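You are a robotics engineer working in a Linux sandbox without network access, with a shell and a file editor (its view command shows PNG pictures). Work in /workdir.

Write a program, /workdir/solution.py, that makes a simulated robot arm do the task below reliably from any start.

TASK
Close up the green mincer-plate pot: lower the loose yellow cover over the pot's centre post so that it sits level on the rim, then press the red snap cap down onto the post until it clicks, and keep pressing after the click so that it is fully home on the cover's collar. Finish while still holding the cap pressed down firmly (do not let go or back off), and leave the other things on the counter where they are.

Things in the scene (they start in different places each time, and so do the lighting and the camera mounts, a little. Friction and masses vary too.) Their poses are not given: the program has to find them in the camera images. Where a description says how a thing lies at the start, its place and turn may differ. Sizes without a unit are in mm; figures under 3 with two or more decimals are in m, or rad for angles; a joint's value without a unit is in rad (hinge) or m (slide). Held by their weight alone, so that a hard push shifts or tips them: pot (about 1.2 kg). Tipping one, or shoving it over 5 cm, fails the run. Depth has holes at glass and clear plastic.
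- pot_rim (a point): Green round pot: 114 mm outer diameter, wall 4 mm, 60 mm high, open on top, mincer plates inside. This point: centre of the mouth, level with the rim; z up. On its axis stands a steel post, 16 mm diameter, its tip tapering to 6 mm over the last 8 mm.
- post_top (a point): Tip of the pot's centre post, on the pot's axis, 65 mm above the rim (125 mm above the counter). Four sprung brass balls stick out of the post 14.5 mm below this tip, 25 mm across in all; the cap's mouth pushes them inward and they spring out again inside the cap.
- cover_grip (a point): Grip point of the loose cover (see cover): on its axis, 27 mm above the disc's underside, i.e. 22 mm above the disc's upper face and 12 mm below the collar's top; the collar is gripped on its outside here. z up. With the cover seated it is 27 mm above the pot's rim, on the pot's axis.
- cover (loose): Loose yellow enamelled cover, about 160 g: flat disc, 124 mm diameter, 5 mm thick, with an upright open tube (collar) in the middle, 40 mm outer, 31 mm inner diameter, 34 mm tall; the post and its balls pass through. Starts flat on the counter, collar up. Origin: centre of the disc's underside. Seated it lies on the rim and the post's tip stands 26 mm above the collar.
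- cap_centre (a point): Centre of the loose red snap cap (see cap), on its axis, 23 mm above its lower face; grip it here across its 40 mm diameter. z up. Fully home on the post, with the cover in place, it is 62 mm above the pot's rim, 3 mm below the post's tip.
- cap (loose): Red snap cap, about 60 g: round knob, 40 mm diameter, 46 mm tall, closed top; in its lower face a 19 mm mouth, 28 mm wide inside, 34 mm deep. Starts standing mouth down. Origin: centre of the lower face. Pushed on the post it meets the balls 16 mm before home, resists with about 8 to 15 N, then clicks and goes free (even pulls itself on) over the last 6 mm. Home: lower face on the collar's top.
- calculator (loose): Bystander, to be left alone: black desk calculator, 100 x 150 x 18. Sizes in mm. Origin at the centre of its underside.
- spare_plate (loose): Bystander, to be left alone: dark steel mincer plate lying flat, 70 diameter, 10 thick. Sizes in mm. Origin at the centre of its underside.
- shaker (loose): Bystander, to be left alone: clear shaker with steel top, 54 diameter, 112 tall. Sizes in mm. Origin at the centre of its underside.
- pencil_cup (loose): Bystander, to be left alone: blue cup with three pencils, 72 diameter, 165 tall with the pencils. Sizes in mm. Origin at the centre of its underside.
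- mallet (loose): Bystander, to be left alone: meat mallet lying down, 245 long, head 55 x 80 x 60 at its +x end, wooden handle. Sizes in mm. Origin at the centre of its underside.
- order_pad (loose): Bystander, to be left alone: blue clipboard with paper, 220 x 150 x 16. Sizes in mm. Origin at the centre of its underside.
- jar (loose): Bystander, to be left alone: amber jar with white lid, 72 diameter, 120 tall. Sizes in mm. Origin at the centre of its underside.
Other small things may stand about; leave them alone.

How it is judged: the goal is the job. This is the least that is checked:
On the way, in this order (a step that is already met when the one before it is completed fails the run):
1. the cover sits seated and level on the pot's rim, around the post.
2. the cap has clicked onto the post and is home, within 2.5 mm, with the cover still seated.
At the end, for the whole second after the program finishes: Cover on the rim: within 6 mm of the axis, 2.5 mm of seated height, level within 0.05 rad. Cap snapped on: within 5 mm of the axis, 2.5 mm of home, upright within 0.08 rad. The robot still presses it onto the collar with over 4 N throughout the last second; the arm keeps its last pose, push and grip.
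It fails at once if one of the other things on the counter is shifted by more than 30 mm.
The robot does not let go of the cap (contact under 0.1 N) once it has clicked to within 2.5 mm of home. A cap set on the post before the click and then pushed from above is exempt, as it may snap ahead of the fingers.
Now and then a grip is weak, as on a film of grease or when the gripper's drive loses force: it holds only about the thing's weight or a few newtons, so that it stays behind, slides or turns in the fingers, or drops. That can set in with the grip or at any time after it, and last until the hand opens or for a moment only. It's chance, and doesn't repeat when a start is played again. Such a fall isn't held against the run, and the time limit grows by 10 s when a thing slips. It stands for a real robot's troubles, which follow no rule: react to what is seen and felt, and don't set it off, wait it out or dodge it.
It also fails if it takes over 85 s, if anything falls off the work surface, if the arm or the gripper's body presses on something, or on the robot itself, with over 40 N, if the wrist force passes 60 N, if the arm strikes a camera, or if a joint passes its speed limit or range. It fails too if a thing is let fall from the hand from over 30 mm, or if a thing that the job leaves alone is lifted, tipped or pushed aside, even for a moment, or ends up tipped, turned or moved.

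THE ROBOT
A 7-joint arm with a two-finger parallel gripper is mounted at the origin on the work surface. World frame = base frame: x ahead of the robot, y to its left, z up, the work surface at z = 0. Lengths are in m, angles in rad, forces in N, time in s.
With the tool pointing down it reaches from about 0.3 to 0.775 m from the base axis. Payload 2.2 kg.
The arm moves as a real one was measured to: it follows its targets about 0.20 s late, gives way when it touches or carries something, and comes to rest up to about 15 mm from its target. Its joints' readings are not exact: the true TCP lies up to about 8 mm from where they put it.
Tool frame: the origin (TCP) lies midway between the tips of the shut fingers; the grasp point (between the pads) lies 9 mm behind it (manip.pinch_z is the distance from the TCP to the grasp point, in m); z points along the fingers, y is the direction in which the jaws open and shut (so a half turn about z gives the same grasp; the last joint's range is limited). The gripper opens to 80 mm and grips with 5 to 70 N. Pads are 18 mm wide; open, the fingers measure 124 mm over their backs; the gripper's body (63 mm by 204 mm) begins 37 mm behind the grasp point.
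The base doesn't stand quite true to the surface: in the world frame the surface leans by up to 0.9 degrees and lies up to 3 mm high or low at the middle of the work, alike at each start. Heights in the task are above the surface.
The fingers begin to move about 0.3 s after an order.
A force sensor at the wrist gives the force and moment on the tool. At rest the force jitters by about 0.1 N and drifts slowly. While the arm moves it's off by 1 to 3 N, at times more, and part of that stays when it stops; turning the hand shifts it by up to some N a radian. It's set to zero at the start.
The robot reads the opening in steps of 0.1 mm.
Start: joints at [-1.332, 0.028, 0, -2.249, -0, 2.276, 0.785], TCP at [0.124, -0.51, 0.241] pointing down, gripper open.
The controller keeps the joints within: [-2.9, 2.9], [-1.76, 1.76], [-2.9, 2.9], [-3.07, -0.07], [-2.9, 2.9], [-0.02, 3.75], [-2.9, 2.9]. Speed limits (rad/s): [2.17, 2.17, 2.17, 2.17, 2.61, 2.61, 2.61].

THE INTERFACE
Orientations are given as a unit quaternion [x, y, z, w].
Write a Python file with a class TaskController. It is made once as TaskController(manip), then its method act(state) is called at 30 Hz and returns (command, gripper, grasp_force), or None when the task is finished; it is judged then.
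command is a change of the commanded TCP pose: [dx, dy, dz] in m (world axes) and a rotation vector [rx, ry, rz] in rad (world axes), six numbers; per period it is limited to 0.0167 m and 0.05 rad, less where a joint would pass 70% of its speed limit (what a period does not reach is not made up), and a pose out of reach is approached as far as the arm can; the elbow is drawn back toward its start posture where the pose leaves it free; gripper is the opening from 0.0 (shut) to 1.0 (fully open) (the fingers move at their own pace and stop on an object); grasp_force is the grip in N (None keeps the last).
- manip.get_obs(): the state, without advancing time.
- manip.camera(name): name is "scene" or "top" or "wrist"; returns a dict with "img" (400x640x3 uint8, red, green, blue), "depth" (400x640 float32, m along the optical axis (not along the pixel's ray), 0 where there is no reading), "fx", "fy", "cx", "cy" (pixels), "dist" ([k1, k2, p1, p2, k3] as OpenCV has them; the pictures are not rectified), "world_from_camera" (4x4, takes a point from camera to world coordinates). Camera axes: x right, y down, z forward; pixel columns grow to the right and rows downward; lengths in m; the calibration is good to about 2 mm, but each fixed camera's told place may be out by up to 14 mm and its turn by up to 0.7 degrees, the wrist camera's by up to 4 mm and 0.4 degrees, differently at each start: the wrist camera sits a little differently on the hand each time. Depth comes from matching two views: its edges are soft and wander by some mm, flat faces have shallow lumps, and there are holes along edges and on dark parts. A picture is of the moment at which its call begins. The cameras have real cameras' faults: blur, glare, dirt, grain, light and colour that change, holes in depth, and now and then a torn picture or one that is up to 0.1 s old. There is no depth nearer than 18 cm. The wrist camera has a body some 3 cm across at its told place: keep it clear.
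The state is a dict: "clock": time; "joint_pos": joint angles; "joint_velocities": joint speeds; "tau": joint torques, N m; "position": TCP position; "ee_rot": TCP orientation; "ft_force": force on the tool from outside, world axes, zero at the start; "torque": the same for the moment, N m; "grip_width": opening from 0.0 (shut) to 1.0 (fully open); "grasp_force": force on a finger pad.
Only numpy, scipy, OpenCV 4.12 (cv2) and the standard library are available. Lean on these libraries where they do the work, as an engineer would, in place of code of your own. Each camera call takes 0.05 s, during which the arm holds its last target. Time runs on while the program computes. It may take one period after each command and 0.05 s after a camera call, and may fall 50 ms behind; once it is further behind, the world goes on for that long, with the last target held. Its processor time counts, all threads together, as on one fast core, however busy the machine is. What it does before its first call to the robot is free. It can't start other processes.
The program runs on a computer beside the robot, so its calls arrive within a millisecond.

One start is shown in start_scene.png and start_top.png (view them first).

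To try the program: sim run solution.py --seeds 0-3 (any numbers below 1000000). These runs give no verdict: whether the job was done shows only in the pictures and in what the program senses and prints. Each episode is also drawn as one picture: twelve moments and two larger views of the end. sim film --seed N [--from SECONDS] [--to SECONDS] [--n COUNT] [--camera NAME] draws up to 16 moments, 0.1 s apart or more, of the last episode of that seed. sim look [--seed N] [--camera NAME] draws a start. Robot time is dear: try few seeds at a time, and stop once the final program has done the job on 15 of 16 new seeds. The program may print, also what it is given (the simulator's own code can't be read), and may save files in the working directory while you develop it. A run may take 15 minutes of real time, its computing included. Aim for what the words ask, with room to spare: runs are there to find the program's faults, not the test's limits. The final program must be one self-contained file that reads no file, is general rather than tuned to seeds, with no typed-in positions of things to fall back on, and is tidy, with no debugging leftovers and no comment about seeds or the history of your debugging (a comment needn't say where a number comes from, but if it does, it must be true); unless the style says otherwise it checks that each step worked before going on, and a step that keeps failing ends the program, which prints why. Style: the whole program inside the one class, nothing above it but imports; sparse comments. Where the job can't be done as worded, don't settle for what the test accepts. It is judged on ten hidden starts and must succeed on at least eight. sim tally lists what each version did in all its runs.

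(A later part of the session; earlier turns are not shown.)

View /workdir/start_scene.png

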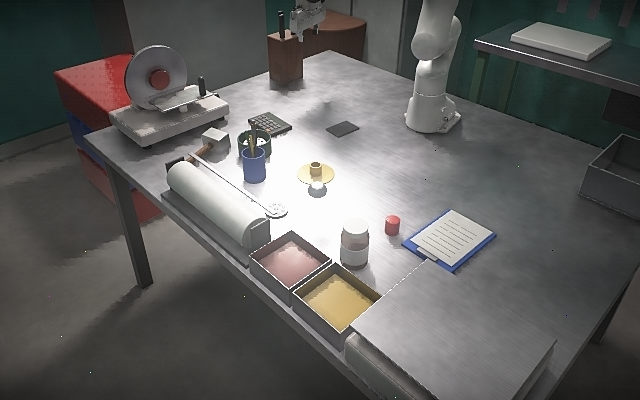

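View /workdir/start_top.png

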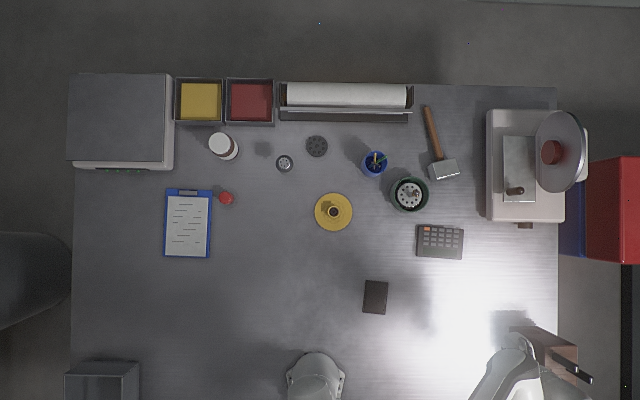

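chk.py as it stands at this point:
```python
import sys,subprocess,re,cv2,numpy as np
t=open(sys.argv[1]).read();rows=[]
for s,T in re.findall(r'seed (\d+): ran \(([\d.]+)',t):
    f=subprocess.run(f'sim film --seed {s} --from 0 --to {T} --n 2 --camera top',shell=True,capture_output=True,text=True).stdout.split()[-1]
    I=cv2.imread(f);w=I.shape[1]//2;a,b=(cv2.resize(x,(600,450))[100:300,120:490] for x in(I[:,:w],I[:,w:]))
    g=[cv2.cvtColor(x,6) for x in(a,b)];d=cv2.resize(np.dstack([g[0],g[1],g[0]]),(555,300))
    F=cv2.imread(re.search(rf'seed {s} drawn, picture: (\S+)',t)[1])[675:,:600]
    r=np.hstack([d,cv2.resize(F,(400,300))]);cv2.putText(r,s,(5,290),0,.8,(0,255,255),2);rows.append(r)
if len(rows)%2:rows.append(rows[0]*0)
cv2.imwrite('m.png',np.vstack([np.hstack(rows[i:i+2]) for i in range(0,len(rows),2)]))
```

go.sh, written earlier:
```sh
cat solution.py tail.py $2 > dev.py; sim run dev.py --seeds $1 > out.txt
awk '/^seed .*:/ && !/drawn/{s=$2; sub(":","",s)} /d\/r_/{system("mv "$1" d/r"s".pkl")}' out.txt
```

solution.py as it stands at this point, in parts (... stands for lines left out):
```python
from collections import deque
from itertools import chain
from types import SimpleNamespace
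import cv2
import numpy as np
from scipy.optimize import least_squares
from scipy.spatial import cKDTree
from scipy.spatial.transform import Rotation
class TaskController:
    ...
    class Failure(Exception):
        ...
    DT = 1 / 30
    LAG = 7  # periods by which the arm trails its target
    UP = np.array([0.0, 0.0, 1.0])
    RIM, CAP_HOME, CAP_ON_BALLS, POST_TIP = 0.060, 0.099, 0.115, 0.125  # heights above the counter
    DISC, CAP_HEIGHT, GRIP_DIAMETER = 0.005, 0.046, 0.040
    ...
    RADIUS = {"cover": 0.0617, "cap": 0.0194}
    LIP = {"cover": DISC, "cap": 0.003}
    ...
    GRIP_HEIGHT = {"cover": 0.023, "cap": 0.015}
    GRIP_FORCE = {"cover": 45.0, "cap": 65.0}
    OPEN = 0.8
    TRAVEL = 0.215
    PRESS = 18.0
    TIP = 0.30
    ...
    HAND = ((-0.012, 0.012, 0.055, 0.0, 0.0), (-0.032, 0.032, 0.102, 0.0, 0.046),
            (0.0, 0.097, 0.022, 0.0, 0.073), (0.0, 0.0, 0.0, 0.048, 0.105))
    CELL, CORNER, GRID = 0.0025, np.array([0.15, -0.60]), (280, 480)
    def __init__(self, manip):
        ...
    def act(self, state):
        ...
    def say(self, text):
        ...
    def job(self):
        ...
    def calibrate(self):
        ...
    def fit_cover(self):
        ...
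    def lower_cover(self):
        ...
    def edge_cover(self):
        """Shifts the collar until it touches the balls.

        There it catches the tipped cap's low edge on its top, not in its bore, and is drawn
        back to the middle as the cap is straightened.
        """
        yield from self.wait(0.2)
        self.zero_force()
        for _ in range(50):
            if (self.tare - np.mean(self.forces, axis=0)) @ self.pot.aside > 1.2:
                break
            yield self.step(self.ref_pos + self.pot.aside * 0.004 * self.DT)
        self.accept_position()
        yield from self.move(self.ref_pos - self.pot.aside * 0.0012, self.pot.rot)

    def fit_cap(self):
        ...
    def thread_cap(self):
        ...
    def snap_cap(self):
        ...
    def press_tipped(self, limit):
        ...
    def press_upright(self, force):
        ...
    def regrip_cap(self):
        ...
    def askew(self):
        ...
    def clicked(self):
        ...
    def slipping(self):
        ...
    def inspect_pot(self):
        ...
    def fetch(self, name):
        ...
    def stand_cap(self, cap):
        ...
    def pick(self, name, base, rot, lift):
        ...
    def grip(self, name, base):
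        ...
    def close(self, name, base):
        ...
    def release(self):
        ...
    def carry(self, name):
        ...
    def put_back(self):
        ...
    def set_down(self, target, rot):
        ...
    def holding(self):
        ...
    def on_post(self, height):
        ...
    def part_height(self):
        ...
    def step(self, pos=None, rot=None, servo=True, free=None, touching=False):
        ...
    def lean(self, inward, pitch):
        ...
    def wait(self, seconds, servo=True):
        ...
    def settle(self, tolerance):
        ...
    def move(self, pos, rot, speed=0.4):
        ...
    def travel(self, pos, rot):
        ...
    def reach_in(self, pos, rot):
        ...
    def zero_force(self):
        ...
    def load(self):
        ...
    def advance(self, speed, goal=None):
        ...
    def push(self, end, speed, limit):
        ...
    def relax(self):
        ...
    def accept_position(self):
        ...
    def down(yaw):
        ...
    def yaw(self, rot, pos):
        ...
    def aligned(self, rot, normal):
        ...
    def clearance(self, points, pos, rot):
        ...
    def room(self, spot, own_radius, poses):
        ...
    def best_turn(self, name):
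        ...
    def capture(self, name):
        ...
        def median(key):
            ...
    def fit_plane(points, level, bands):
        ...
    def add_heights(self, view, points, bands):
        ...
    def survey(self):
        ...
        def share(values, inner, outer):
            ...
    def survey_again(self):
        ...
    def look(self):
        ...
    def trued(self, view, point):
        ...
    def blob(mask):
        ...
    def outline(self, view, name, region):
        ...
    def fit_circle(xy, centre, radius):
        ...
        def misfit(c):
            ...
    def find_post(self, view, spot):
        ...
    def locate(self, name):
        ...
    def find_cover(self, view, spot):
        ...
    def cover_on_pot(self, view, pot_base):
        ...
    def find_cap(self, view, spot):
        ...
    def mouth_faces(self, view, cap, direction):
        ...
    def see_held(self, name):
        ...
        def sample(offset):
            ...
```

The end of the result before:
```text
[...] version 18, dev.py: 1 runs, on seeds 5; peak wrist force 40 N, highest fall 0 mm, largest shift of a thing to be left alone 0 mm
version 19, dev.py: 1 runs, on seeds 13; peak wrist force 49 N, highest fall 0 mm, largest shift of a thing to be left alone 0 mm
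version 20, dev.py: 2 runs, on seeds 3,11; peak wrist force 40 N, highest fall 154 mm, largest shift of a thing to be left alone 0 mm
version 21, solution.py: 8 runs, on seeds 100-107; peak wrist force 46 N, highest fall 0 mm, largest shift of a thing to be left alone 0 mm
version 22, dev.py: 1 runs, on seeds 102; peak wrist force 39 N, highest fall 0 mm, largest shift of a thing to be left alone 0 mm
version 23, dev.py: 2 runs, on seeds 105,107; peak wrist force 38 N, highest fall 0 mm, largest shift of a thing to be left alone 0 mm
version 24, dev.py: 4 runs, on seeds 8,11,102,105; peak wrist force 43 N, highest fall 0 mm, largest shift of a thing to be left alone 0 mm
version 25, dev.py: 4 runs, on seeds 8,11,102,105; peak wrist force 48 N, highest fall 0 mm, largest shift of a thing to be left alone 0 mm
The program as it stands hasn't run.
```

```bash
cd /workdir; python3 - <<'E'
s=open('solution.py').read()
a='''        """Shifts the collar until it touches the balls.

        There it catches the tipped cap's low edge on its top, not in its bore, and is drawn
        back to the middle as the cap is straightened.
        """'''
b='''        """Shifts the collar until it touches the balls, then a little way back.

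        There it catches the tipped cap's low edge on its top, not in its bore.
        """'''
assert a in s
open('solution.py','w').write(s.replace(a,b))
E
sed -n 322,570p solution.py
```

```bash
cd /workdir; sim run solution.py --seeds 200-207 | tee f2.txt; python3 chk.py f2.txt; sim tally | tail -2
```

```text
    def pick(self, name, base, rot, lift):
        """Grips a part and lifts it a little; a grip that proves weak is taken anew."""
        above = -rot.apply(self.UP) * self.GRIP_HEIGHT[name]
        if not (yield from self.reach_in(base + above, rot)):
            return False
        self.origin = (base + above, rot)
        for _ in range(3):
            if (yield from self.grip(name, base)) and not self.slipping():
                yield from self.move(base + above + self.up * lift, rot, 0.05)
                yield from self.wait(0.25)
                if self.see_held(name) < 0.003 and not self.slipping():
                    return True
                if self.holding():
                    self.zero_force()
                    yield from self.push(base + above + self.up * 0.002, 0.025, 3.0)
                    yield from self.relax()
            self.say(f"the grip on the {name} did not hold")
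            between_fingers = self.holding()
            yield from self.release()
            if not between_fingers:
                break
            yield from self.move(base + above, rot, 0.04)
            yield from self.settle(0.0015)
        return False

    def grip(self, name, base):
        yield from self.close(name, base)
        return self.see_held(name) < np.inf

    def close(self, name, base):
        self.opening, self.grip_force = 0.0, self.GRIP_FORCE[name]
        yield from self.wait(0.5)
        widths = deque(maxlen=5)
        for _ in range(45):
            widths.append(self.state["grip_width"])
            if len(widths) == 5 and np.ptp(widths) < 0.003 and widths[-1] < self.OPEN - 0.05:
                break
            yield self.step(servo=False)
        self.in_hand = self.rot.inv().apply(base - self.pos)
        self.gripped = None

    def release(self):
        self.opening = self.OPEN
        for _ in range(45):
            if self.state["grip_width"] > self.OPEN - 0.08:
                break
            yield self.step(servo=False)

    def carry(self, name):
        route = chain(self.travel(self.on_post(self.TRAVEL - 0.02), self.pot.rot),
                      self.move(self.on_post(self.POST_TIP + 0.025), self.pot.rot, 0.15))
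        while self.holding() and (command := next(route, None)):
            yield command
        if self.see_held(name) < np.inf:
            return True
        self.say(f"the {name} slipped on the way")
        yield from self.put_back()
        return False

    def put_back(self):
        """Returns the part to where it was picked up or, if it has dropped, looks for it."""
        if self.holding():
            target, rot = self.origin
            yield from self.travel(np.r_[target[:2], self.TRAVEL], rot)
            yield from self.set_down(target, rot)
        else:
            self.opening = self.OPEN
            yield from self.survey_again()

    def set_down(self, target, rot):
        yield from self.move(target + 0.03 * self.up, rot, self.vertical_speed)
        yield from self.settle(0.003)
        self.zero_force()
        yield from self.push(target - 0.005 * self.up, 0.025, 3.0)
        yield from self.relax()
        yield from self.release()

    def holding(self):
        return abs(self.state["grip_width"] * 0.08 - self.GRIP_DIAMETER) < 0.005

    def on_post(self, height):
        """TCP position that puts the held part's underside on the pot's axis at this height."""
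        return self.pot.base + self.up * height - self.pot.rot.apply(self.in_hand)

    def part_height(self):
        return (self.pos + self.rot.apply(self.in_hand) - self.pot.base) @ self.up

    # ---- motion ----

    def step(self, pos=None, rot=None, servo=True, free=None, touching=False):
        """One command. The servo works off the error that friction leaves, except along `free`."""
        pos = self.ref_pos if pos is None else pos
        rot = self.ref_rot if rot is None else rot
        shift, turn = pos - self.ref_pos, (rot * self.ref_rot.inv()).as_rotvec()
        due_pos, due_rot = self.trail[0]
        if servo:
            error, under_way = due_pos - self.pos, pos - due_pos
            if free is None and np.linalg.norm(under_way) > 0.012:
                free = under_way / np.linalg.norm(under_way)
            if free is not None:
                error = (error - free * (free @ error)) * (not touching)
            pace = np.linalg.norm(under_way) / 0.03 + (rot * due_rot.inv()).magnitude() / 0.05
            gain = 2.5 * self.DT / (1 + pace ** 2)
            shift = shift + gain * np.clip(error, -0.008, 0.008)
            turn = turn + gain * np.clip((due_rot * self.rot.inv()).as_rotvec(), -0.03, 0.03)

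        # Friction throws the hand outward when the arm turns from sinking to rising.
        rising = self.rising if touching else np.clip(self.rising + (pos[2] - self.ref_pos[2]) / 0.007, -1, 1)
        reversal = self.lean(0.0035, 0.009) * (rising - self.rising)
        self.ref_pos, self.ref_rot, self.rising = pos, rot, rising
        self.trail.append((pos, rot))
        return np.r_[shift, turn] + reversal, self.opening, self.grip_force

    def lean(self, inward, pitch):
        """A change of command in the arm's vertical plane."""
        x, y = self.pos[:2] / np.linalg.norm(self.pos[:2])
        return np.array([-inward * x, -inward * y, 0, -pitch * y, pitch * x, 0])

    def wait(self, seconds, servo=True):
        for _ in range(round(seconds / self.DT)):
            yield self.step(servo=servo)

    def settle(self, tolerance):
        yield from self.wait(0.2)
        for _ in range(40):
            if np.linalg.norm(self.ref_pos - self.pos) < tolerance:
                break
            yield self.step()

    def move(self, pos, rot, speed=0.4):
        start = self.ref_pos
        yaws = np.array([self.yaw(self.ref_rot, start), self.yaw(rot, pos)])
        tilts = np.array([(r * self.down(y).inv()).as_rotvec() for r, y in zip((self.ref_rot, rot), yaws)])
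        swing = np.arctan2(pos[1], pos[0]) - np.arctan2(start[1], start[0])
        turn = max(np.ptp(yaws), 0.85 * abs(yaws[1] - yaws[0] - swing)) + 1.8 * np.linalg.norm(tilts[1] - tilts[0])
        distance = np.linalg.norm(pos - start)
        cruise, ramp = max(distance / speed, turn / 1.35), min(0.25 + 3 * distance + 0.5 * turn, 0.9)
        speeds = np.convolve(np.ones(int(cruise / self.DT) + 1), np.hanning(int(ramp / self.DT) + 2)[1:-1])
        for s in np.cumsum(speeds) / speeds.sum():
            mix = np.array([1 - s, s])
            yield self.step(start + s * (pos - start), Rotation.from_rotvec(mix @ tilts) * self.down(mix @ yaws))

    def travel(self, pos, rot):
        if self.ref_pos[2] < self.TRAVEL - 0.015:
            yield from self.move(np.r_[self.ref_pos[:2], self.TRAVEL], self.ref_rot, 1.3 * self.vertical_speed)
        yield from self.move(pos, rot)

    def reach_in(self, pos, rot):
        """Brings the open hand around a part. Returns False if it meets something on the way."""
        self.zero_force()
        back = -0.015 * rot.apply(self.UP)
        route = chain(self.move(pos + back, rot, self.vertical_speed), self.move(pos, rot, 0.04), self.settle(0.0015))
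        for command in route:
            yield command
            if np.linalg.norm(np.median(self.forces, axis=0) - self.tare) > 6.0:
                self.say("the hand met something")
                yield from self.move(self.pos + back, rot, 0.3)
                return False
        return True

    def zero_force(self):
        self.tare, self.borne, self.slant = np.mean(self.forces, axis=0), 0.0, np.zeros(3)

    def load(self):
        return (self.forces[-1] - self.tare) @ self.up

    def advance(self, speed, goal=None):
        """One step downward, turning toward `goal` about the held part and giving way to side force."""
        rot = self.ref_rot
        if goal is not None:
            turn = (goal * rot.inv()).as_rotvec()
            rot = Rotation.from_rotvec(turn / max(1, np.linalg.norm(turn) / (0.35 * self.DT))) * rot
        pos = self.ref_pos + self.ref_rot.apply(self.in_hand) - rot.apply(self.in_hand)
        load = self.load()
        change = np.clip(0.3 * (max(load, 0.0) - self.borne), -1, 1)
        self.borne += change

        # A tipped cap is pushed mostly along its own axis.
        slant = np.zeros(3) if goal is None else -0.8 * self.borne * (rot.apply(self.UP) + self.up) * [1, 1, 0]
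        side = self.forces[-1] - self.tare - self.up * load - slant
        touching = load > 1.5 or np.linalg.norm(side) > 2.5
        give = np.clip(0.004 * (side - side.clip(-0.5, 0.5)), -0.012, 0.012) * touching
        command, *grip = self.step(pos + (give - self.up * speed) * self.DT, rot, free=self.up, touching=touching)

        # Allow for the arm's give: a vertical load also bends it outward and pitches the hand.
        command += self.lean(0.00034, 0.00135) * change / np.linalg.norm(self.pos[:2])
        command[:3] -= 0.0015 * (slant - self.slant)
        self.slant = slant
        return (command, *grip)

    def push(self, end, speed, limit):
        """Goes down as far as `end`. Returns whether a force over `limit` stopped it."""
        over = 0
        while (self.pos - end) @ self.up > 0 and (self.ref_pos - end) @ self.up > -0.03:
            over = over + 1 if self.load() > limit else 0
            if over == 2:
                return True
            yield self.advance(speed)
        return False

    def relax(self):
        """Takes the push off, so that the hand stays where it is when it lets go."""
        for _ in range(120):
            if self.load() < 2.0:
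                break
            yield self.advance(-np.clip(0.004 * self.load(), 0.01, 0.04))
        self.accept_position()

    def accept_position(self):
        self.ref_pos = self.pos
        self.trail.extend([(self.ref_pos, self.ref_rot)] * self.LAG)

    @staticmethod
    def down(yaw):
        return Rotation.from_euler("xz", [np.pi, yaw])

    def yaw(self, rot, pos):
        """The hand's heading, unwrapped about the middle of the last joint's range."""
        x = self.aligned(rot, self.UP).apply([1, 0, 0])
        middle = np.arctan2(pos[1], pos[0]) + np.pi / 4
        return middle + (np.arctan2(x[1], x[0]) - middle + np.pi) % (2 * np.pi) - np.pi

    def aligned(self, rot, normal):
        return Rotation.align_vectors([-normal], [rot.apply(self.UP)])[0] * rot

    def clearance(self, points, pos, rot):
        """Least gap between the hand, coming in along its own axis, and the points or the limits of reach."""
        x, y, z = rot.inv().apply(points - pos).T
        wrist = pos - 0.22 * rot.apply(self.UP)
        gap = min(0.022, 0.23 - abs(np.linalg.norm(wrist[:2]) - 0.55))
        for x0, x1, half, rounding, back in self.HAND:
            dx, dy = np.maximum(x0 - x, x - x1), abs(y) - half
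            beside = np.hypot(dx.clip(0), dy.clip(0)) + np.maximum(dx, dy).clip(max=0)
            gap = np.maximum(beside - rounding, z + back).min(initial=gap)
        return gap

    def room(self, spot, own_radius, poses):
        """The hand's clearance from what stands around a spot, for each (height, orientation)."""
        distance = np.linalg.norm(self.obstacles[:, :2] - spot, axis=1)
        points = self.obstacles[(distance > own_radius) & (distance < 0.2)]
        return [self.clearance(points, np.r_[spot, height], rot) for height, rot in poses]

    def best_turn(self, name):
        """The downward hand orientation with room around a thing; at the pot, also room to tip."""
        spot = self.mapped[name]
        turns = np.arange(-1.5, 3.0, 0.1) if name == "pot" else np.arange(-1.9, 3.41, 0.05)
        rots = [self.down(np.arctan2(spot[1], spot[0]) + turn) for turn in turns]
        height = self.RIM + self.GRIP_HEIGHT["cover"] if name == "pot" else self.GRIP_HEIGHT[name]
        gaps = np.array(self.room(spot, 0.032 if name == "cap" else 0.06, [(height, rot) for rot in rots]))
```

```text
seed 200: ran (55.86 s, 0.17 s of it while the program computed)
  peaks (forces smoothed over 0.04 s; joint_speed as a share of its limit): {'wrist_N': 47.25, 'joint_speed': 0.41}
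  printed:
     33.0 s  the cover is seated, 2.1 mm aside
     54.4 s  the cap is home (+1.5 mm), held down with 19 N
seed 201: ran (62.93 s, 0.18 s of it while the program computed)
  peaks (forces smoothed over 0.04 s; joint_speed as a share of its limit): {'wrist_N': 50.57, 'joint_speed': 0.55}
  printed:
     33.2 s  the cover is seated, 1.9 mm aside
     43.0 s  the grip on the cap did not hold
     61.5 s  the cap is home (-0.5 mm), held down with 19 N
seed 202: ran (58.91 s, 0.19 s of it while the program computed)
  peaks (forces smoothed over 0.04 s; joint_speed as a share of its limit): {'wrist_N': 45.97, 'joint_speed': 0.33}
  printed:
     18.2 s  the grip on the cover did not hold
     36.2 s  the cover is seated, 2.6 mm aside
     57.5 s  the cap is home (+0.4 mm), held down with 19 N
seed 203: ran (57.93 s, 0.18 s of it while the program computed)
  peaks (forces smoothed over 0.04 s; joint_speed as a share of its limit): {'wrist_N': 51.23, 'joint_speed': 0.61}
  printed:
     33.1 s  the cover is seated, 3.0 mm aside
     56.5 s  the cap is home (+0.7 mm), held down with 19 N
seed 204: ran (54.96 s, 0.17 s of it while the program computed)
  peaks (forces smoothed over 0.04 s; joint_speed as a share of its limit): {'wrist_N': 52.84, 'joint_speed': 0.34}
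  printed:
     30.9 s  the cover is seated, 1.9 mm aside
     53.5 s  the cap is home (-0.3 mm), held down with 19 N
seed 205: ran (57.49 s, 0.16 s of it while the program computed)
  peaks (forces smoothed over 0.04 s; joint_speed as a share of its limit): {'wrist_N': 50.54, 'joint_speed': 0.35}
  printed:
     30.3 s  the cover is seated, 2.4 mm aside
     45.7 s  the cap did not click
     45.7 s  the grip on the cap is weak, gripping it anew
     56.0 s  the cap is home (-2.1 mm), held down with 19 N
seed 206: ran (54.92 s, 0.17 s of it while the program computed)
  peaks (forces smoothed over 0.04 s; joint_speed as a share of its limit): {'wrist_N': 47.68, 'joint_speed': 0.37}
  printed:
     31.1 s  the cover is seated, 2.3 mm aside
     53.5 s  the cap is home (-0.1 mm), held down with 19 N
seed 207: ran (16.09 s, 0.54 s of it while the program computed)
  peaks (forces smoothed over 0.04 s; joint_speed as a share of its limit): {'wrist_N': 1.42, 'joint_speed': 0.39}
  printed:
    Giving up: the cover could not be found and measured
seed 200 drawn, picture: /workdir/pics/film_74_200.png
seed 201 drawn, picture: /workdir/pics/film_74_201.png
seed 202 drawn, picture: /workdir/pics/film_74_202.png
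seed 203 drawn, picture: /workdir/pics/film_74_203.png
seed 204 drawn, picture: /workdir/pics/film_74_204.png
seed 205 drawn, picture: /workdir/pics/film_74_205.png
seed 206 drawn, picture: /workdir/pics/film_74_206.png
seed 207 drawn, picture: /workdir/pics/film_74_207.png
8 run
version 25, dev.py: 4 runs, on seeds 8,11,102,105; peak wrist force 48 N, highest fall 0 mm, largest shift of a thing to be left alone 0 mm
version 26, solution.py as it stands: 8 runs, on seeds 200-207; peak wrist force 53 N, highest fall 0 mm, largest shift of a thing to be left alone 0 mm
```

View /workdir/m.png

View /workdir/pics/film_74_207.png

```bash
cd /workdir; cat tail.py go.sh shots.py
```

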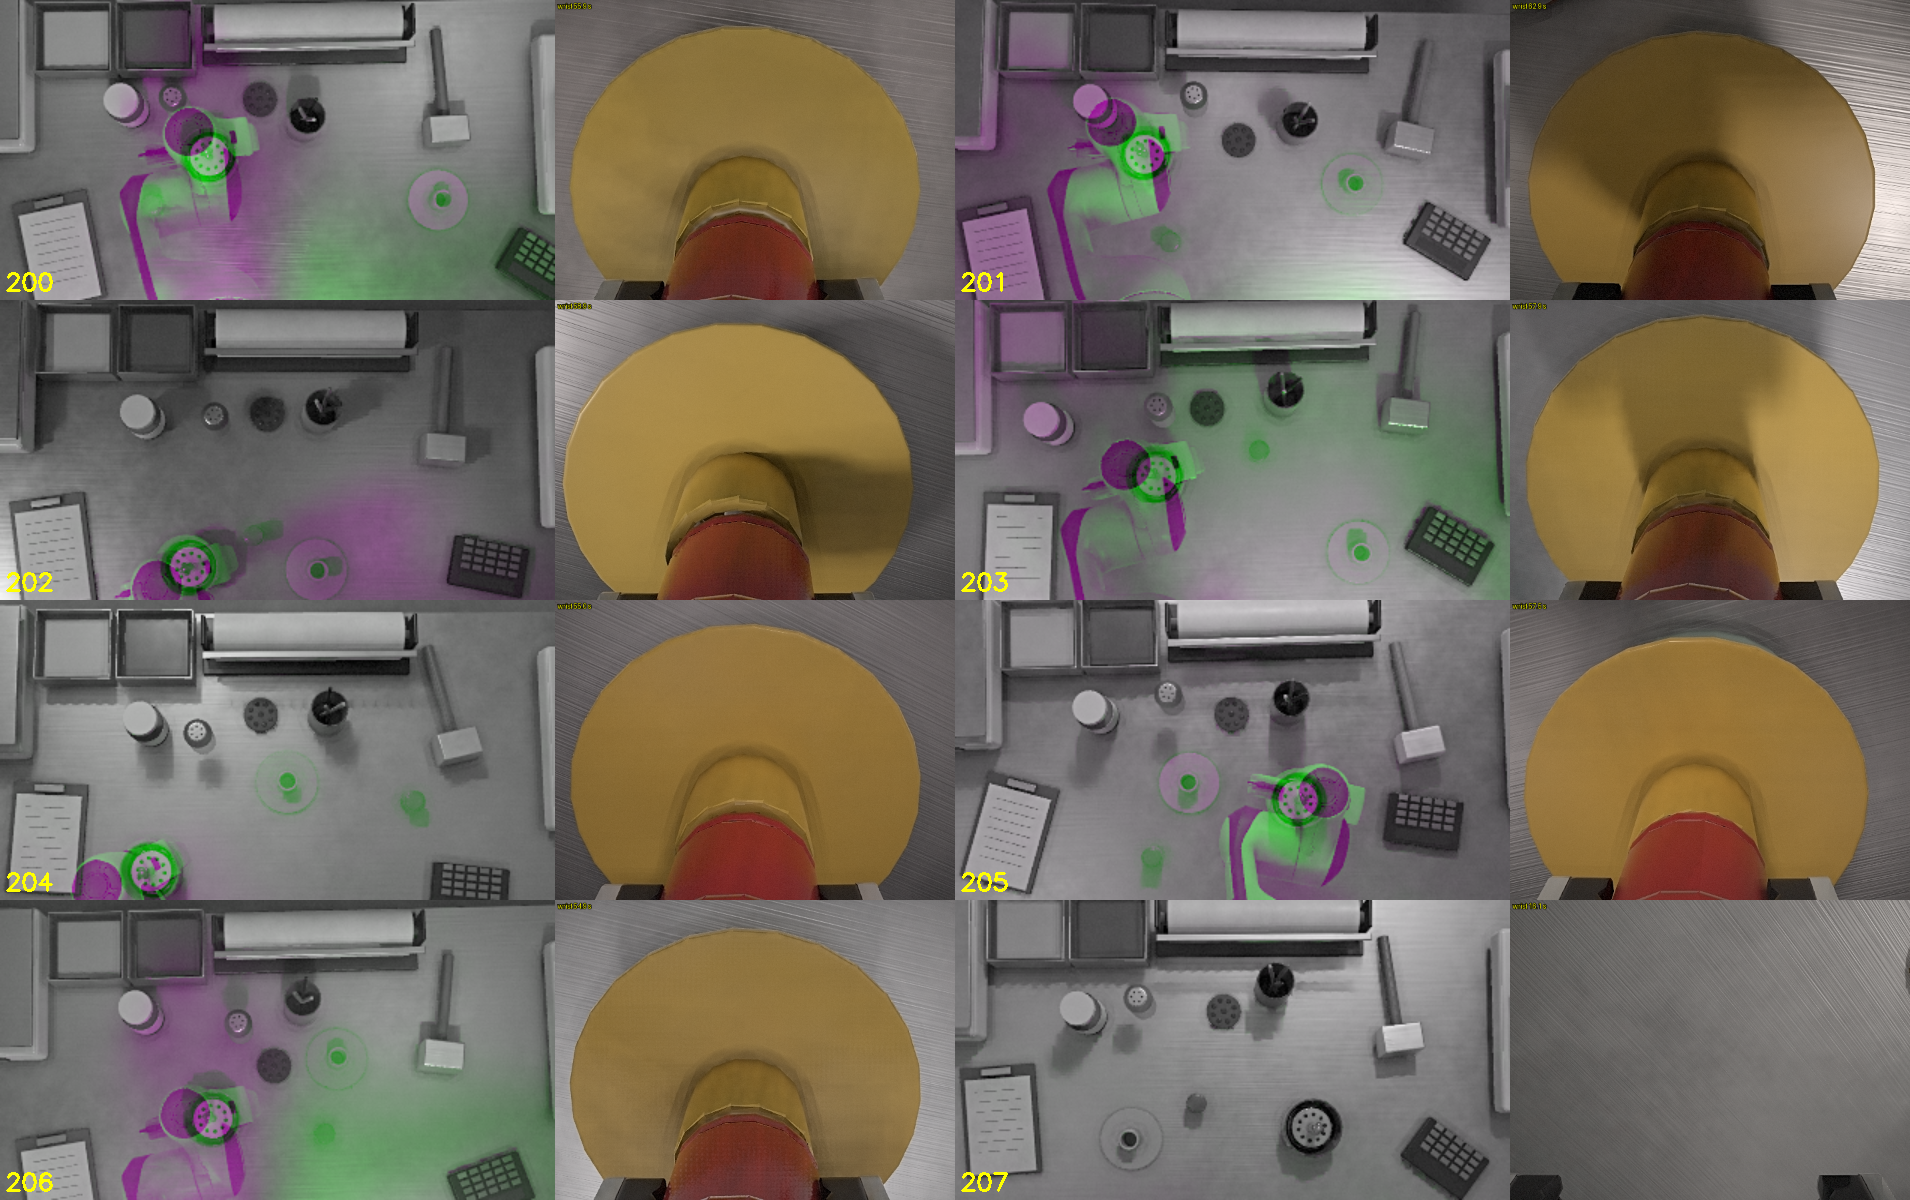

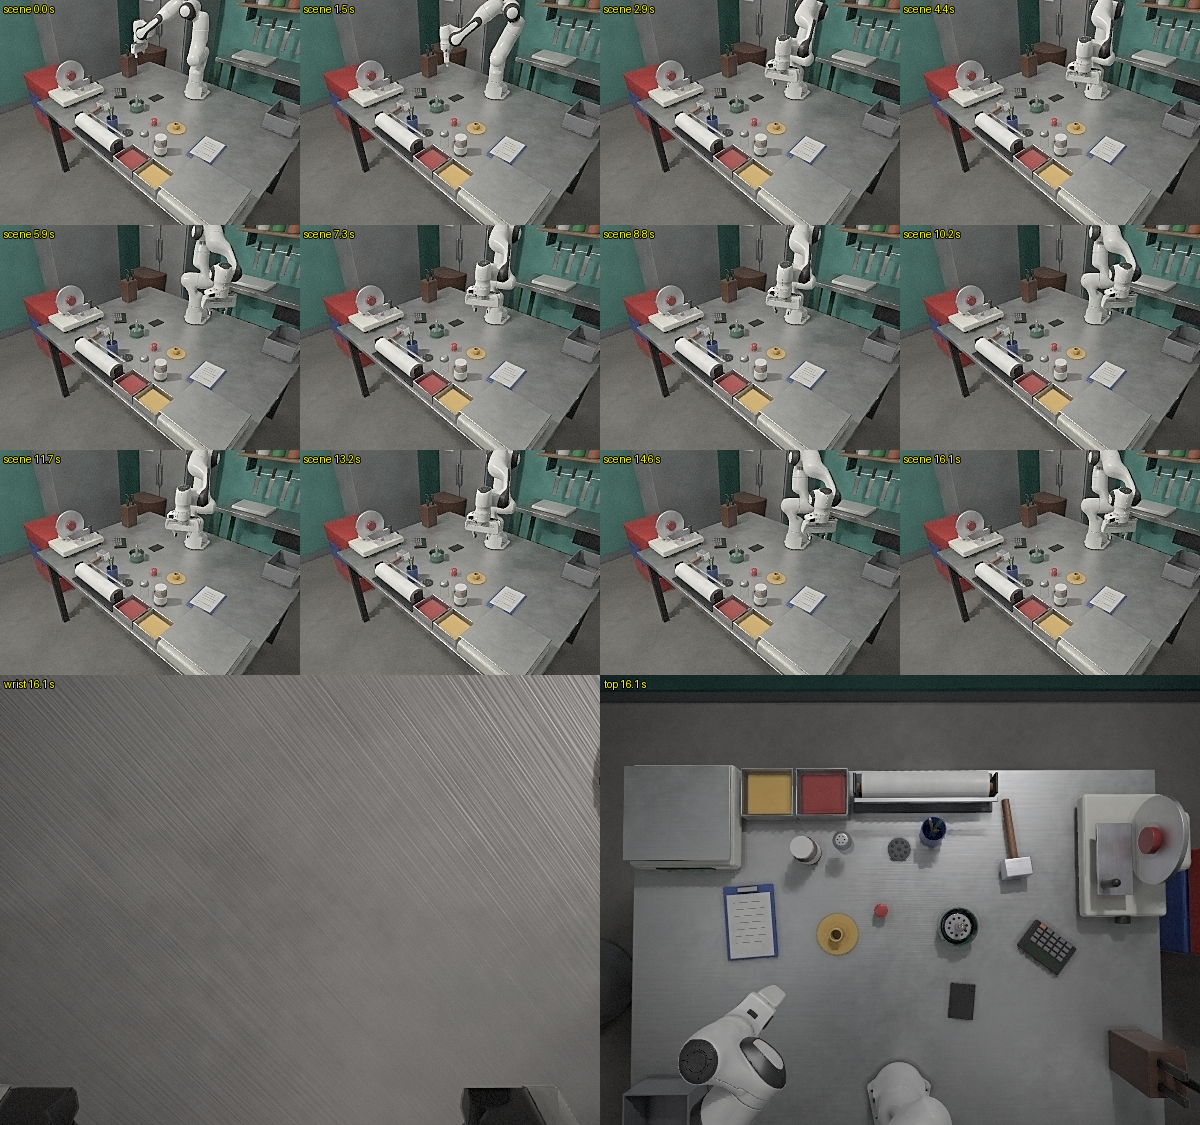

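```text

import pickle,time,inspect,traceback
np.set_printoptions(precision=1,suppress=True,linewidth=200)
_T=TaskController
class _M:
    def __init__(s,m,c): s.m=m;s.c=c;s.pinch_z=m.pinch_z;s.shots=[]
    def get_obs(s): return s.m.get_obs()
    def camera(s,n):
        st=s.m.get_obs();c=s.m.camera(n);s.shots.append((n,st,c));return c
def _f(x):
    if isinstance(x,SimpleNamespace): return {k:_f(v) for k,v in vars(x).items()}
    if isinstance(x,np.ndarray): return str(x*1e3)
    if isinstance(x,float): return '%.1f'%(x*1e3)
    return '' if isinstance(x,Rotation) else str(x)
class TaskController(_T):
    def __init__(s,m):
        s.log=[];super().__init__(_M(m,s))
    def act(s,st):
        try: r=super().act(st)
        except Exception: traceback.print_exc();print(traceback.format_exc());r=None
        s.log.append(dict(st,ref=s.ref_pos,rerr=(s.rot*s.ref_rot.inv()).as_rotvec()))
        if st['clock']>93: r=None
        if r is None:
            f='d/r_%d.pkl'%(time.time_ns()//1000%10**9);print(f);pickle.dump((s.log,[(n,q,dict(c,img=cv2.imencode('.jpg',c['img'],[1,97])[1],depth=(c['depth']*2e4).clip(0,65535).astype('u2'))) for n,q,c in s.manip.shots[1::3][:90]]),open(f,'wb'))
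        return r
def _w(n,extra):
    f=getattr(_T,n)
    if inspect.isgeneratorfunction(f):
        def g(s,*a,**k):
            r=yield from f(s,*a,**k);s.say(f'   .{n} {_f(r)} {extra(s)}');return r
    else:
        def g(s,*a,**k):
            r=f(s,*a,**k);s.say(f'   .{n} {_f(r)} {extra(s)}');return r
    setattr(TaskController,n,g)
for n in('find_post','locate','cover_on_pot'):_w(n,lambda s:'')
_w('best_turn',lambda s:'');_w('mouth_faces',lambda s:'')
_w('see_held',lambda s:f"{_f(s.in_hand)} {_f(getattr(s,'dbg',''))} w {s.state['grip_width']*80:.1f} g {s.state['grasp_force']:.0f} h {_f(s.part_height())} F {s.forces[-1]-getattr(s,'tare',0)}")
_w('settle',lambda s:f"{_f(s.pos-s.ref_pos)} {_f((s.rot*s.ref_rot.inv()).as_rotvec())}")
_w('push',lambda s:f"h {_f(s.part_height())} F {s.forces[-1]-s.tare}")
_w('calibrate',lambda s:f'{_f(s.up)} {s.depth_scale}')
for n in('press_tipped','press_upright'):_w(n,lambda s:f"h {_f(s.part_height())} borne {s.borne:.0f} F {s.forces[-1]-s.tare}")
cat solution.py tail.py $2 > dev.py; sim run dev.py --seeds $1 > out.txt
awk '/^seed .*:/ && !/drawn/{s=$2; sub(":","",s)} /^ *d\/r_/{system("mv "$1" d/r"s".pkl")}' out.txt
from off import load
import pickle,sys,cv2,numpy as np
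I=[]
for a in sys.argv[1:]:
    s,ts=a.split(':');L,S=load(s)
    for t in ts.split(','):
        n,st,c=min(S,key=lambda x:abs(x[1]['clock']-float(t)));i=c['img'][...,::-1].copy()
        cv2.putText(i,f"{s} {st['clock']:.1f}",(5,20),0,.7,(255,0,0),2);I.append(i)
if len(I)%2:I.append(I[0]*0)
cv2.imwrite('m.png',np.vstack([np.hstack(I[i:i+2]) for i in range(0,len(I),2)]))
```

```bash
cd /workdir; cat off.py; ls . d; cat > x9.py <<'E'
def _job(s):
    s.ref_pos, s.ref_rot = s.pos, s.rot
    s.trail = deque([(s.pos, s.rot)] * s.LAG, s.LAG)
    s.survey(); print({k:v*1e3 for k,v in s.mapped.items()})
    yield from s.move(np.r_[s.spots['cover'],0.29], s.best_turn('cover').rot)
    v=yield from s.look()
    print(s.find_cover(v,s.spots['cover']), v.normal*1e3, v.level)
    pickle.dump((v,s.spots),open('v207.pkl','wb'))
TaskController.job=_job
E
sh go.sh 207 x9.py; cat out.txt; python3 shots.py 207:0,4
```

View /workdir/m.png

```text
import pickle,numpy as np,cv2
from scipy.spatial.transform import Rotation
from solution import TaskController
np.set_printoptions(precision=1,suppress=True,linewidth=200)
class M:
    def camera(s,n): return s.q.pop(0) if len(s.q)>1 else s.q[0]
def load(s):
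    L,S=pickle.load(open(f'd/r{s}.pkl','rb'));return L,[(n,q,dict(c,img=cv2.imdecode(c['img'],1),depth=c['depth'].astype('f4')/2e4)) for n,q,c in S]
def at(S,t,T=None):
    i=min(range(len(S)),key=lambda i:abs(S[i][1]['clock']-t))
    while i and S[i][1]['clock']-S[i-1][1]['clock']<.07:i-=1
    T=T or TaskController(M());st=S[i][1];T.manip.q=[x[2] for x in S[i:i+3] if x[1]['clock']-st['clock']<.2]
    T.state=st;T.pos=st['position'];T.rot=Rotation.from_quat(st['ee_rot']);return T
.:
bak.py
base.py
chk.py
d
dev.py
dump.py
ed.py
ex1.py
f1.txt
f2.txt
go.sh
m.png
off.py
out.txt
p1.py
p10.py
p11.py
p12.py
p2.py
p3.py
p4.py
p5.py
p6.py
p7.py
p8.py
p9.py
pics
press.py
s2.sh
shots.py
show.sh
snap.py
solution.py
start_scene.png
start_top.png
t1.py
t10.py
t11.py
t12.py
t2.py
t3.py
t4.py
t5.py
t6.py
t7.py
t8.py
t9.py
tail.py
tr.py
x1.py
x2.py
x3.py
x4.py
x5.py
x6.py
x7.py
x7.tmpl
x8.py
x8.tmpl

d:
e0.pkl
e2.pkl
r0.pkl
r1.pkl
r10.pkl
r102.pkl
r105.pkl
r107.pkl
r11.pkl
r12.pkl
r13.pkl
r2.pkl
r3.pkl
r4.pkl
r5.pkl
r6.pkl
r7.pkl
r8.pkl
r9.pkl
rclick.pkl
s0.pkl
s1.pkl
s2.pkl
s3.pkl
s4.pkl
s5.pkl
s6.pkl
s7.pkl
seed 207: ran (5.18 s, 0.15 s of it while the program computed)
  peaks (forces smoothed over 0.04 s; joint_speed as a share of its limit): {'wrist_N': 1.32, 'joint_speed': 0.39}
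  printed:
    {'cover': array([438.8, 178.8]), 'cap': array([508.8,  48.8]), 'pot': array([ 461.3, -183.7])}
      0.0 s     .best_turn {'rot': '', 'tip': '0.0', 'gap': '22.0'} 
    None [-26.8   5.1 999.6] -0.013380465939717137
    d/r_569458387.pkl
seed 207 drawn, picture: /workdir/pics/film_75_207.png
1 run
```

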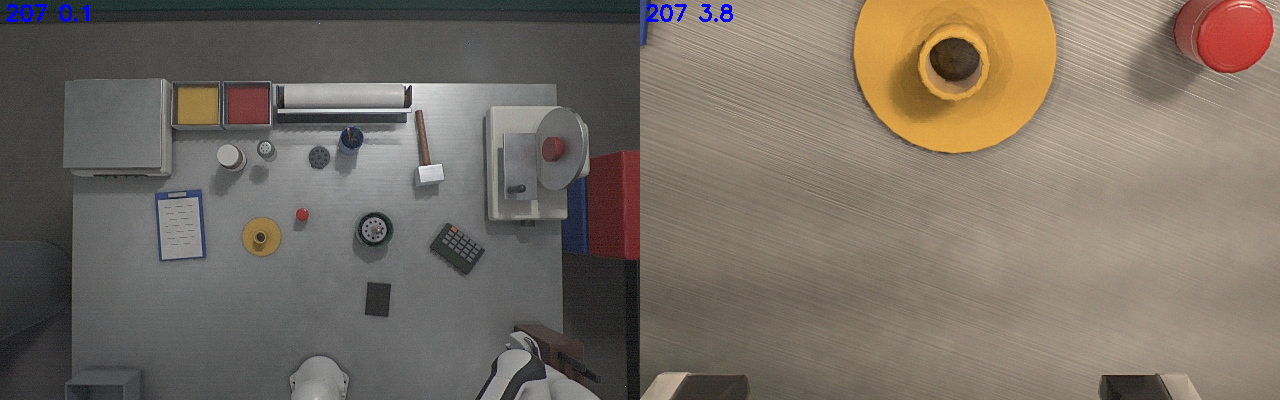

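```bash
cd /workdir; cat > t13.py <<'E'
from off import *
import glob
v,sp=pickle.load(open('v207.pkl','rb'))
T=TaskController(M())
near=np.linalg.norm(v.points[...,:2]-sp['cover'],axis=2)<.1
r,p=T.outline(v,'cover',near|~v.valid)
c=v.colour['cover'];print(np.percentile(c[200:],[5,50,95])*100,np.median(c[20:100,230:260]))
cv2.imwrite('m.png',np.hstack([(c*400).clip(0,255),p*255]).astype('u1'))
for f in sorted(glob.glob('d/r[0-9]*.pkl')):
    try:L,S=load(f[3:-4])
    except Exception as e: print(f,'x');continue
    o=[]
    for n,q,c in S:
        i=c['img'][::8,::8].reshape(-1,3).astype(float);sat=np.ptp(i,axis=1)/(i.max(1)+10)
        k=(sat<.25)&(i.max(1)>40)
        m=np.median(i[k]/i[k,1:2],axis=0)
        y=(np.minimum(i[:,0],1.2*i[:,1])-i[:,2])/(i.max(1)+10)
        o.append('%.2f/%.2f(%d,%d)'%(m[0],m[2],k.mean()*100,100*np.median(y[y>.25]) if (y>.25).any() else 0))
    print(f,' '.join(o[:15]))
E
python3 t13.py
```

View /workdir/m.png

```text
[15.6 17.3 18.8] 0.52035403
d/r0.pkl 0.99/1.00(92,49) 1.00/1.00(88,50) 1.00/1.00(74,50) 1.00/1.00(96,39) 1.00/1.00(97,0) 1.00/1.00(95,0) 1.00/1.01(93,0) 1.00/1.00(93,0) 0.99/0.99(93,34) 1.00/1.00(96,0) 1.01/1.00(85,47) 1.00/1.00(97,0) 1.00/1.00(95,0) 1.00/1.00(93,0) 1.00/1.00(93,0)
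d/r1.pkl 0.95/1.02(87,43) 0.98/1.01(86,51) 0.98/1.02(73,50) 0.98/1.01(93,37) 0.98/1.01(80,50) 0.98/1.02(68,50) 0.97/1.04(36,48) 0.97/1.03(36,47) 0.97/1.02(35,48) 0.99/1.01(74,50) 0.98/1.01(97,0) 0.97/1.03(94,0) 0.97/1.02(93,0) 0.97/1.02(93,0) 0.98/1.02(59,50)
d/r10.pkl 0.99/1.02(93,47) 1.01/1.02(88,54) 1.01/1.02(73,53) 1.01/1.01(87,43) 1.01/1.02(82,53) 1.01/1.02(67,53) 1.01/1.02(36,54) 1.01/1.02(36,54) 1.01/1.01(35,53) 1.01/1.02(72,52) 1.01/1.02(90,0) 1.01/1.02(88,0) 1.00/1.01(91,0) 1.01/1.01(92,0) 1.01/1.02(63,53)
d/r102.pkl 1.00/1.00(88,39) 1.05/0.96(87,46) 1.06/0.96(74,47) 1.05/0.96(93,38) 1.05/0.96(81,46) 1.06/0.96(71,46) 1.06/0.97(36,47) 1.06/0.97(36,47) 1.05/0.97(33,44) 1.06/0.96(71,46) 1.05/0.96(95,49) 1.05/0.96(94,0) 1.06/0.96(93,0) 1.06/0.96(93,0) 1.06/0.96(57,46)
d/r105.pkl 0.94/0.90(96,35) 0.99/0.96(87,54) 0.99/0.96(73,55) 0.99/0.96(82,53) 0.99/0.96(81,54) 0.99/0.96(70,55) 0.99/0.96(36,55) 0.99/0.96(36,55) 0.99/0.96(32,55) 0.99/0.96(72,53) 0.99/0.96(96,0) 0.99/0.96(94,0) 0.99/0.96(92,0) 0.99/0.96(92,0) 0.99/0.96(54,54)
d/r107.pkl 0.99/1.00(93,48) 0.92/1.08(88,45) 0.92/1.08(76,42) 0.92/1.08(89,32) 0.92/1.08(83,44) 0.93/1.08(72,44) 0.92/1.08(37,43) 0.92/1.08(37,43) 0.93/1.06(42,46) 0.92/1.08(75,45) 0.92/1.09(97,0) 0.92/1.08(95,0) 0.93/1.08(98,0) 0.92/1.08(99,0) 0.93/1.08(65,46)
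d/r11.pkl 1.00/0.99(94,33) 1.03/0.98(86,51) 1.03/0.99(71,50) 1.03/0.99(92,36) 1.03/0.99(79,50) 1.03/0.99(68,50) 1.03/0.99(37,49) 1.03/0.99(37,49) 1.03/0.98(40,50) 1.03/0.99(77,49) 1.03/0.99(97,0) 1.03/0.99(95,0) 1.03/0.99(93,0) 1.04/0.99(93,0) 1.03/0.99(63,49)
d/r12.pkl 0.98/0.97(92,47) 0.99/0.96(84,53) 0.99/0.96(69,54) 0.99/0.96(92,45) 0.99/0.96(78,54) 0.99/0.96(65,54) 0.99/0.96(34,54) 0.99/0.96(34,54) 0.99/0.96(32,56) 0.99/0.96(74,56) 0.99/0.96(96,25) 0.99/0.96(94,26) 0.99/0.96(92,0) 0.99/0.96(92,0) 0.99/0.96(61,55)
d/r13.pkl 0.97/0.98(88,31) 1.00/0.95(85,50) 0.99/0.96(74,50) 0.99/0.96(91,46) 1.00/0.95(79,50) 1.00/0.96(71,50) 1.00/0.95(36,51) 1.00/0.95(36,51) 0.99/0.96(36,50) 0.99/0.96(76,50) 0.99/0.96(97,0) 1.00/0.96(94,0) 1.00/0.96(92,0) 1.00/0.96(92,0) 0.99/0.96(62,50)
d/r2.pkl 1.01/0.97(89,42) 1.03/0.98(86,46) 1.03/0.98(74,46) 1.03/0.98(96,38) 1.03/0.98(82,46) 1.03/0.98(68,46) 1.04/0.98(36,46) 1.04/0.98(36,46) 1.03/0.98(35,46) 1.03/0.98(77,46) 1.03/0.98(94,31) 1.03/0.98(94,0) 1.03/0.98(92,0) 1.03/0.98(92,0) 1.03/0.98(61,46)
d/r207.pkl 1.00/1.00(90,47) 1.09/0.89(86,51)
d/r3.pkl 1.02/1.00(86,31) 1.05/1.00(85,46) 1.05/1.01(71,47) 1.05/1.00(92,45) 1.06/1.01(96,0) 1.06/1.00(94,0) 1.06/1.01(92,0) 1.06/1.00(93,0) 1.02/1.00(86,32) 1.06/1.00(96,0) 1.06/1.00(96,0) 1.06/1.01(97,0) 1.06/1.01(94,0) 1.06/1.00(92,0) 1.06/1.00(93,0)
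d/r4.pkl 1.01/1.00(94,42) 1.05/1.02(83,49) 1.05/1.02(73,48) 1.05/1.02(90,43) 1.05/1.02(77,48) 1.05/1.02(67,48) 1.05/1.02(36,49) 1.05/1.02(36,49) 1.05/1.02(33,50) 1.05/1.02(70,48) 1.05/1.02(96,0) 1.05/1.02(91,28) 1.05/1.03(90,0) 1.05/1.03(91,0) 1.04/1.02(57,49)
d/r5.pkl 0.97/1.06(94,44) 1.07/1.01(85,56) 1.07/1.01(71,55) 1.07/1.01(87,42) 1.07/1.01(79,55) 1.07/1.01(68,55) 1.06/1.01(37,54) 1.07/1.01(37,54) 1.06/1.01(36,55) 1.07/1.01(74,56) 1.07/1.01(96,0) 1.07/1.01(93,0) 1.07/1.01(91,0) 1.07/1.01(92,0) 1.07/1.01(58,55)
d/r6.pkl 1.03/1.01(87,47) 1.06/1.00(81,48) 1.06/1.01(71,46) 1.06/1.00(91,31) 1.06/1.01(77,47) 1.06/1.01(66,46) 1.06/1.00(37,47) 1.06/1.00(37,47) 1.05/1.00(36,47) 1.06/1.00(75,45) 1.06/1.01(88,31) 1.06/1.01(88,27) 1.06/1.01(93,0) 1.06/1.01(93,27) 1.06/1.01(89,27)
d/r7.pkl 1.01/0.96(93,40) 0.93/1.07(84,44) 0.92/1.07(75,42) 0.92/1.07(89,37) 0.92/1.07(80,44) 0.92/1.07(71,43) 0.92/1.08(36,44) 0.92/1.08(37,45) 1.01/0.96(92,36) 0.92/1.07(90,37) 0.92/1.07(82,43) 0.92/1.07(71,44) 0.92/1.08(36,45) 0.92/1.08(36,46) 0.92/1.07(35,46)
d/r8.pkl 1.01/1.00(83,30) 1.02/1.01(87,53) 1.02/1.01(73,53) 1.02/1.01(92,40) 1.02/1.01(81,53) 1.02/1.01(70,53) 1.02/1.01(37,50) 1.02/1.01(37,50) 1.02/1.00(35,50) 1.02/1.01(77,53) 1.02/1.01(96,35) 1.02/1.01(94,0) 1.02/1.00(94,0) 1.02/1.01(94,0) 1.02/1.00(94,0)
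d/r9.pkl 1.00/0.98(94,39) 1.02/0.97(87,47) 1.02/0.97(72,48) 1.02/0.98(95,35) 1.03/0.97(81,48) 1.02/0.97(66,47) 1.02/0.98(36,47) 1.02/0.98(36,47) 1.02/0.97(38,45) 1.02/0.98(76,46) 1.02/0.98(88,47) 1.02/0.98(89,0) 1.02/0.97(92,0) 1.02/0.98(92,0) 1.02/0.98(89,0)
```

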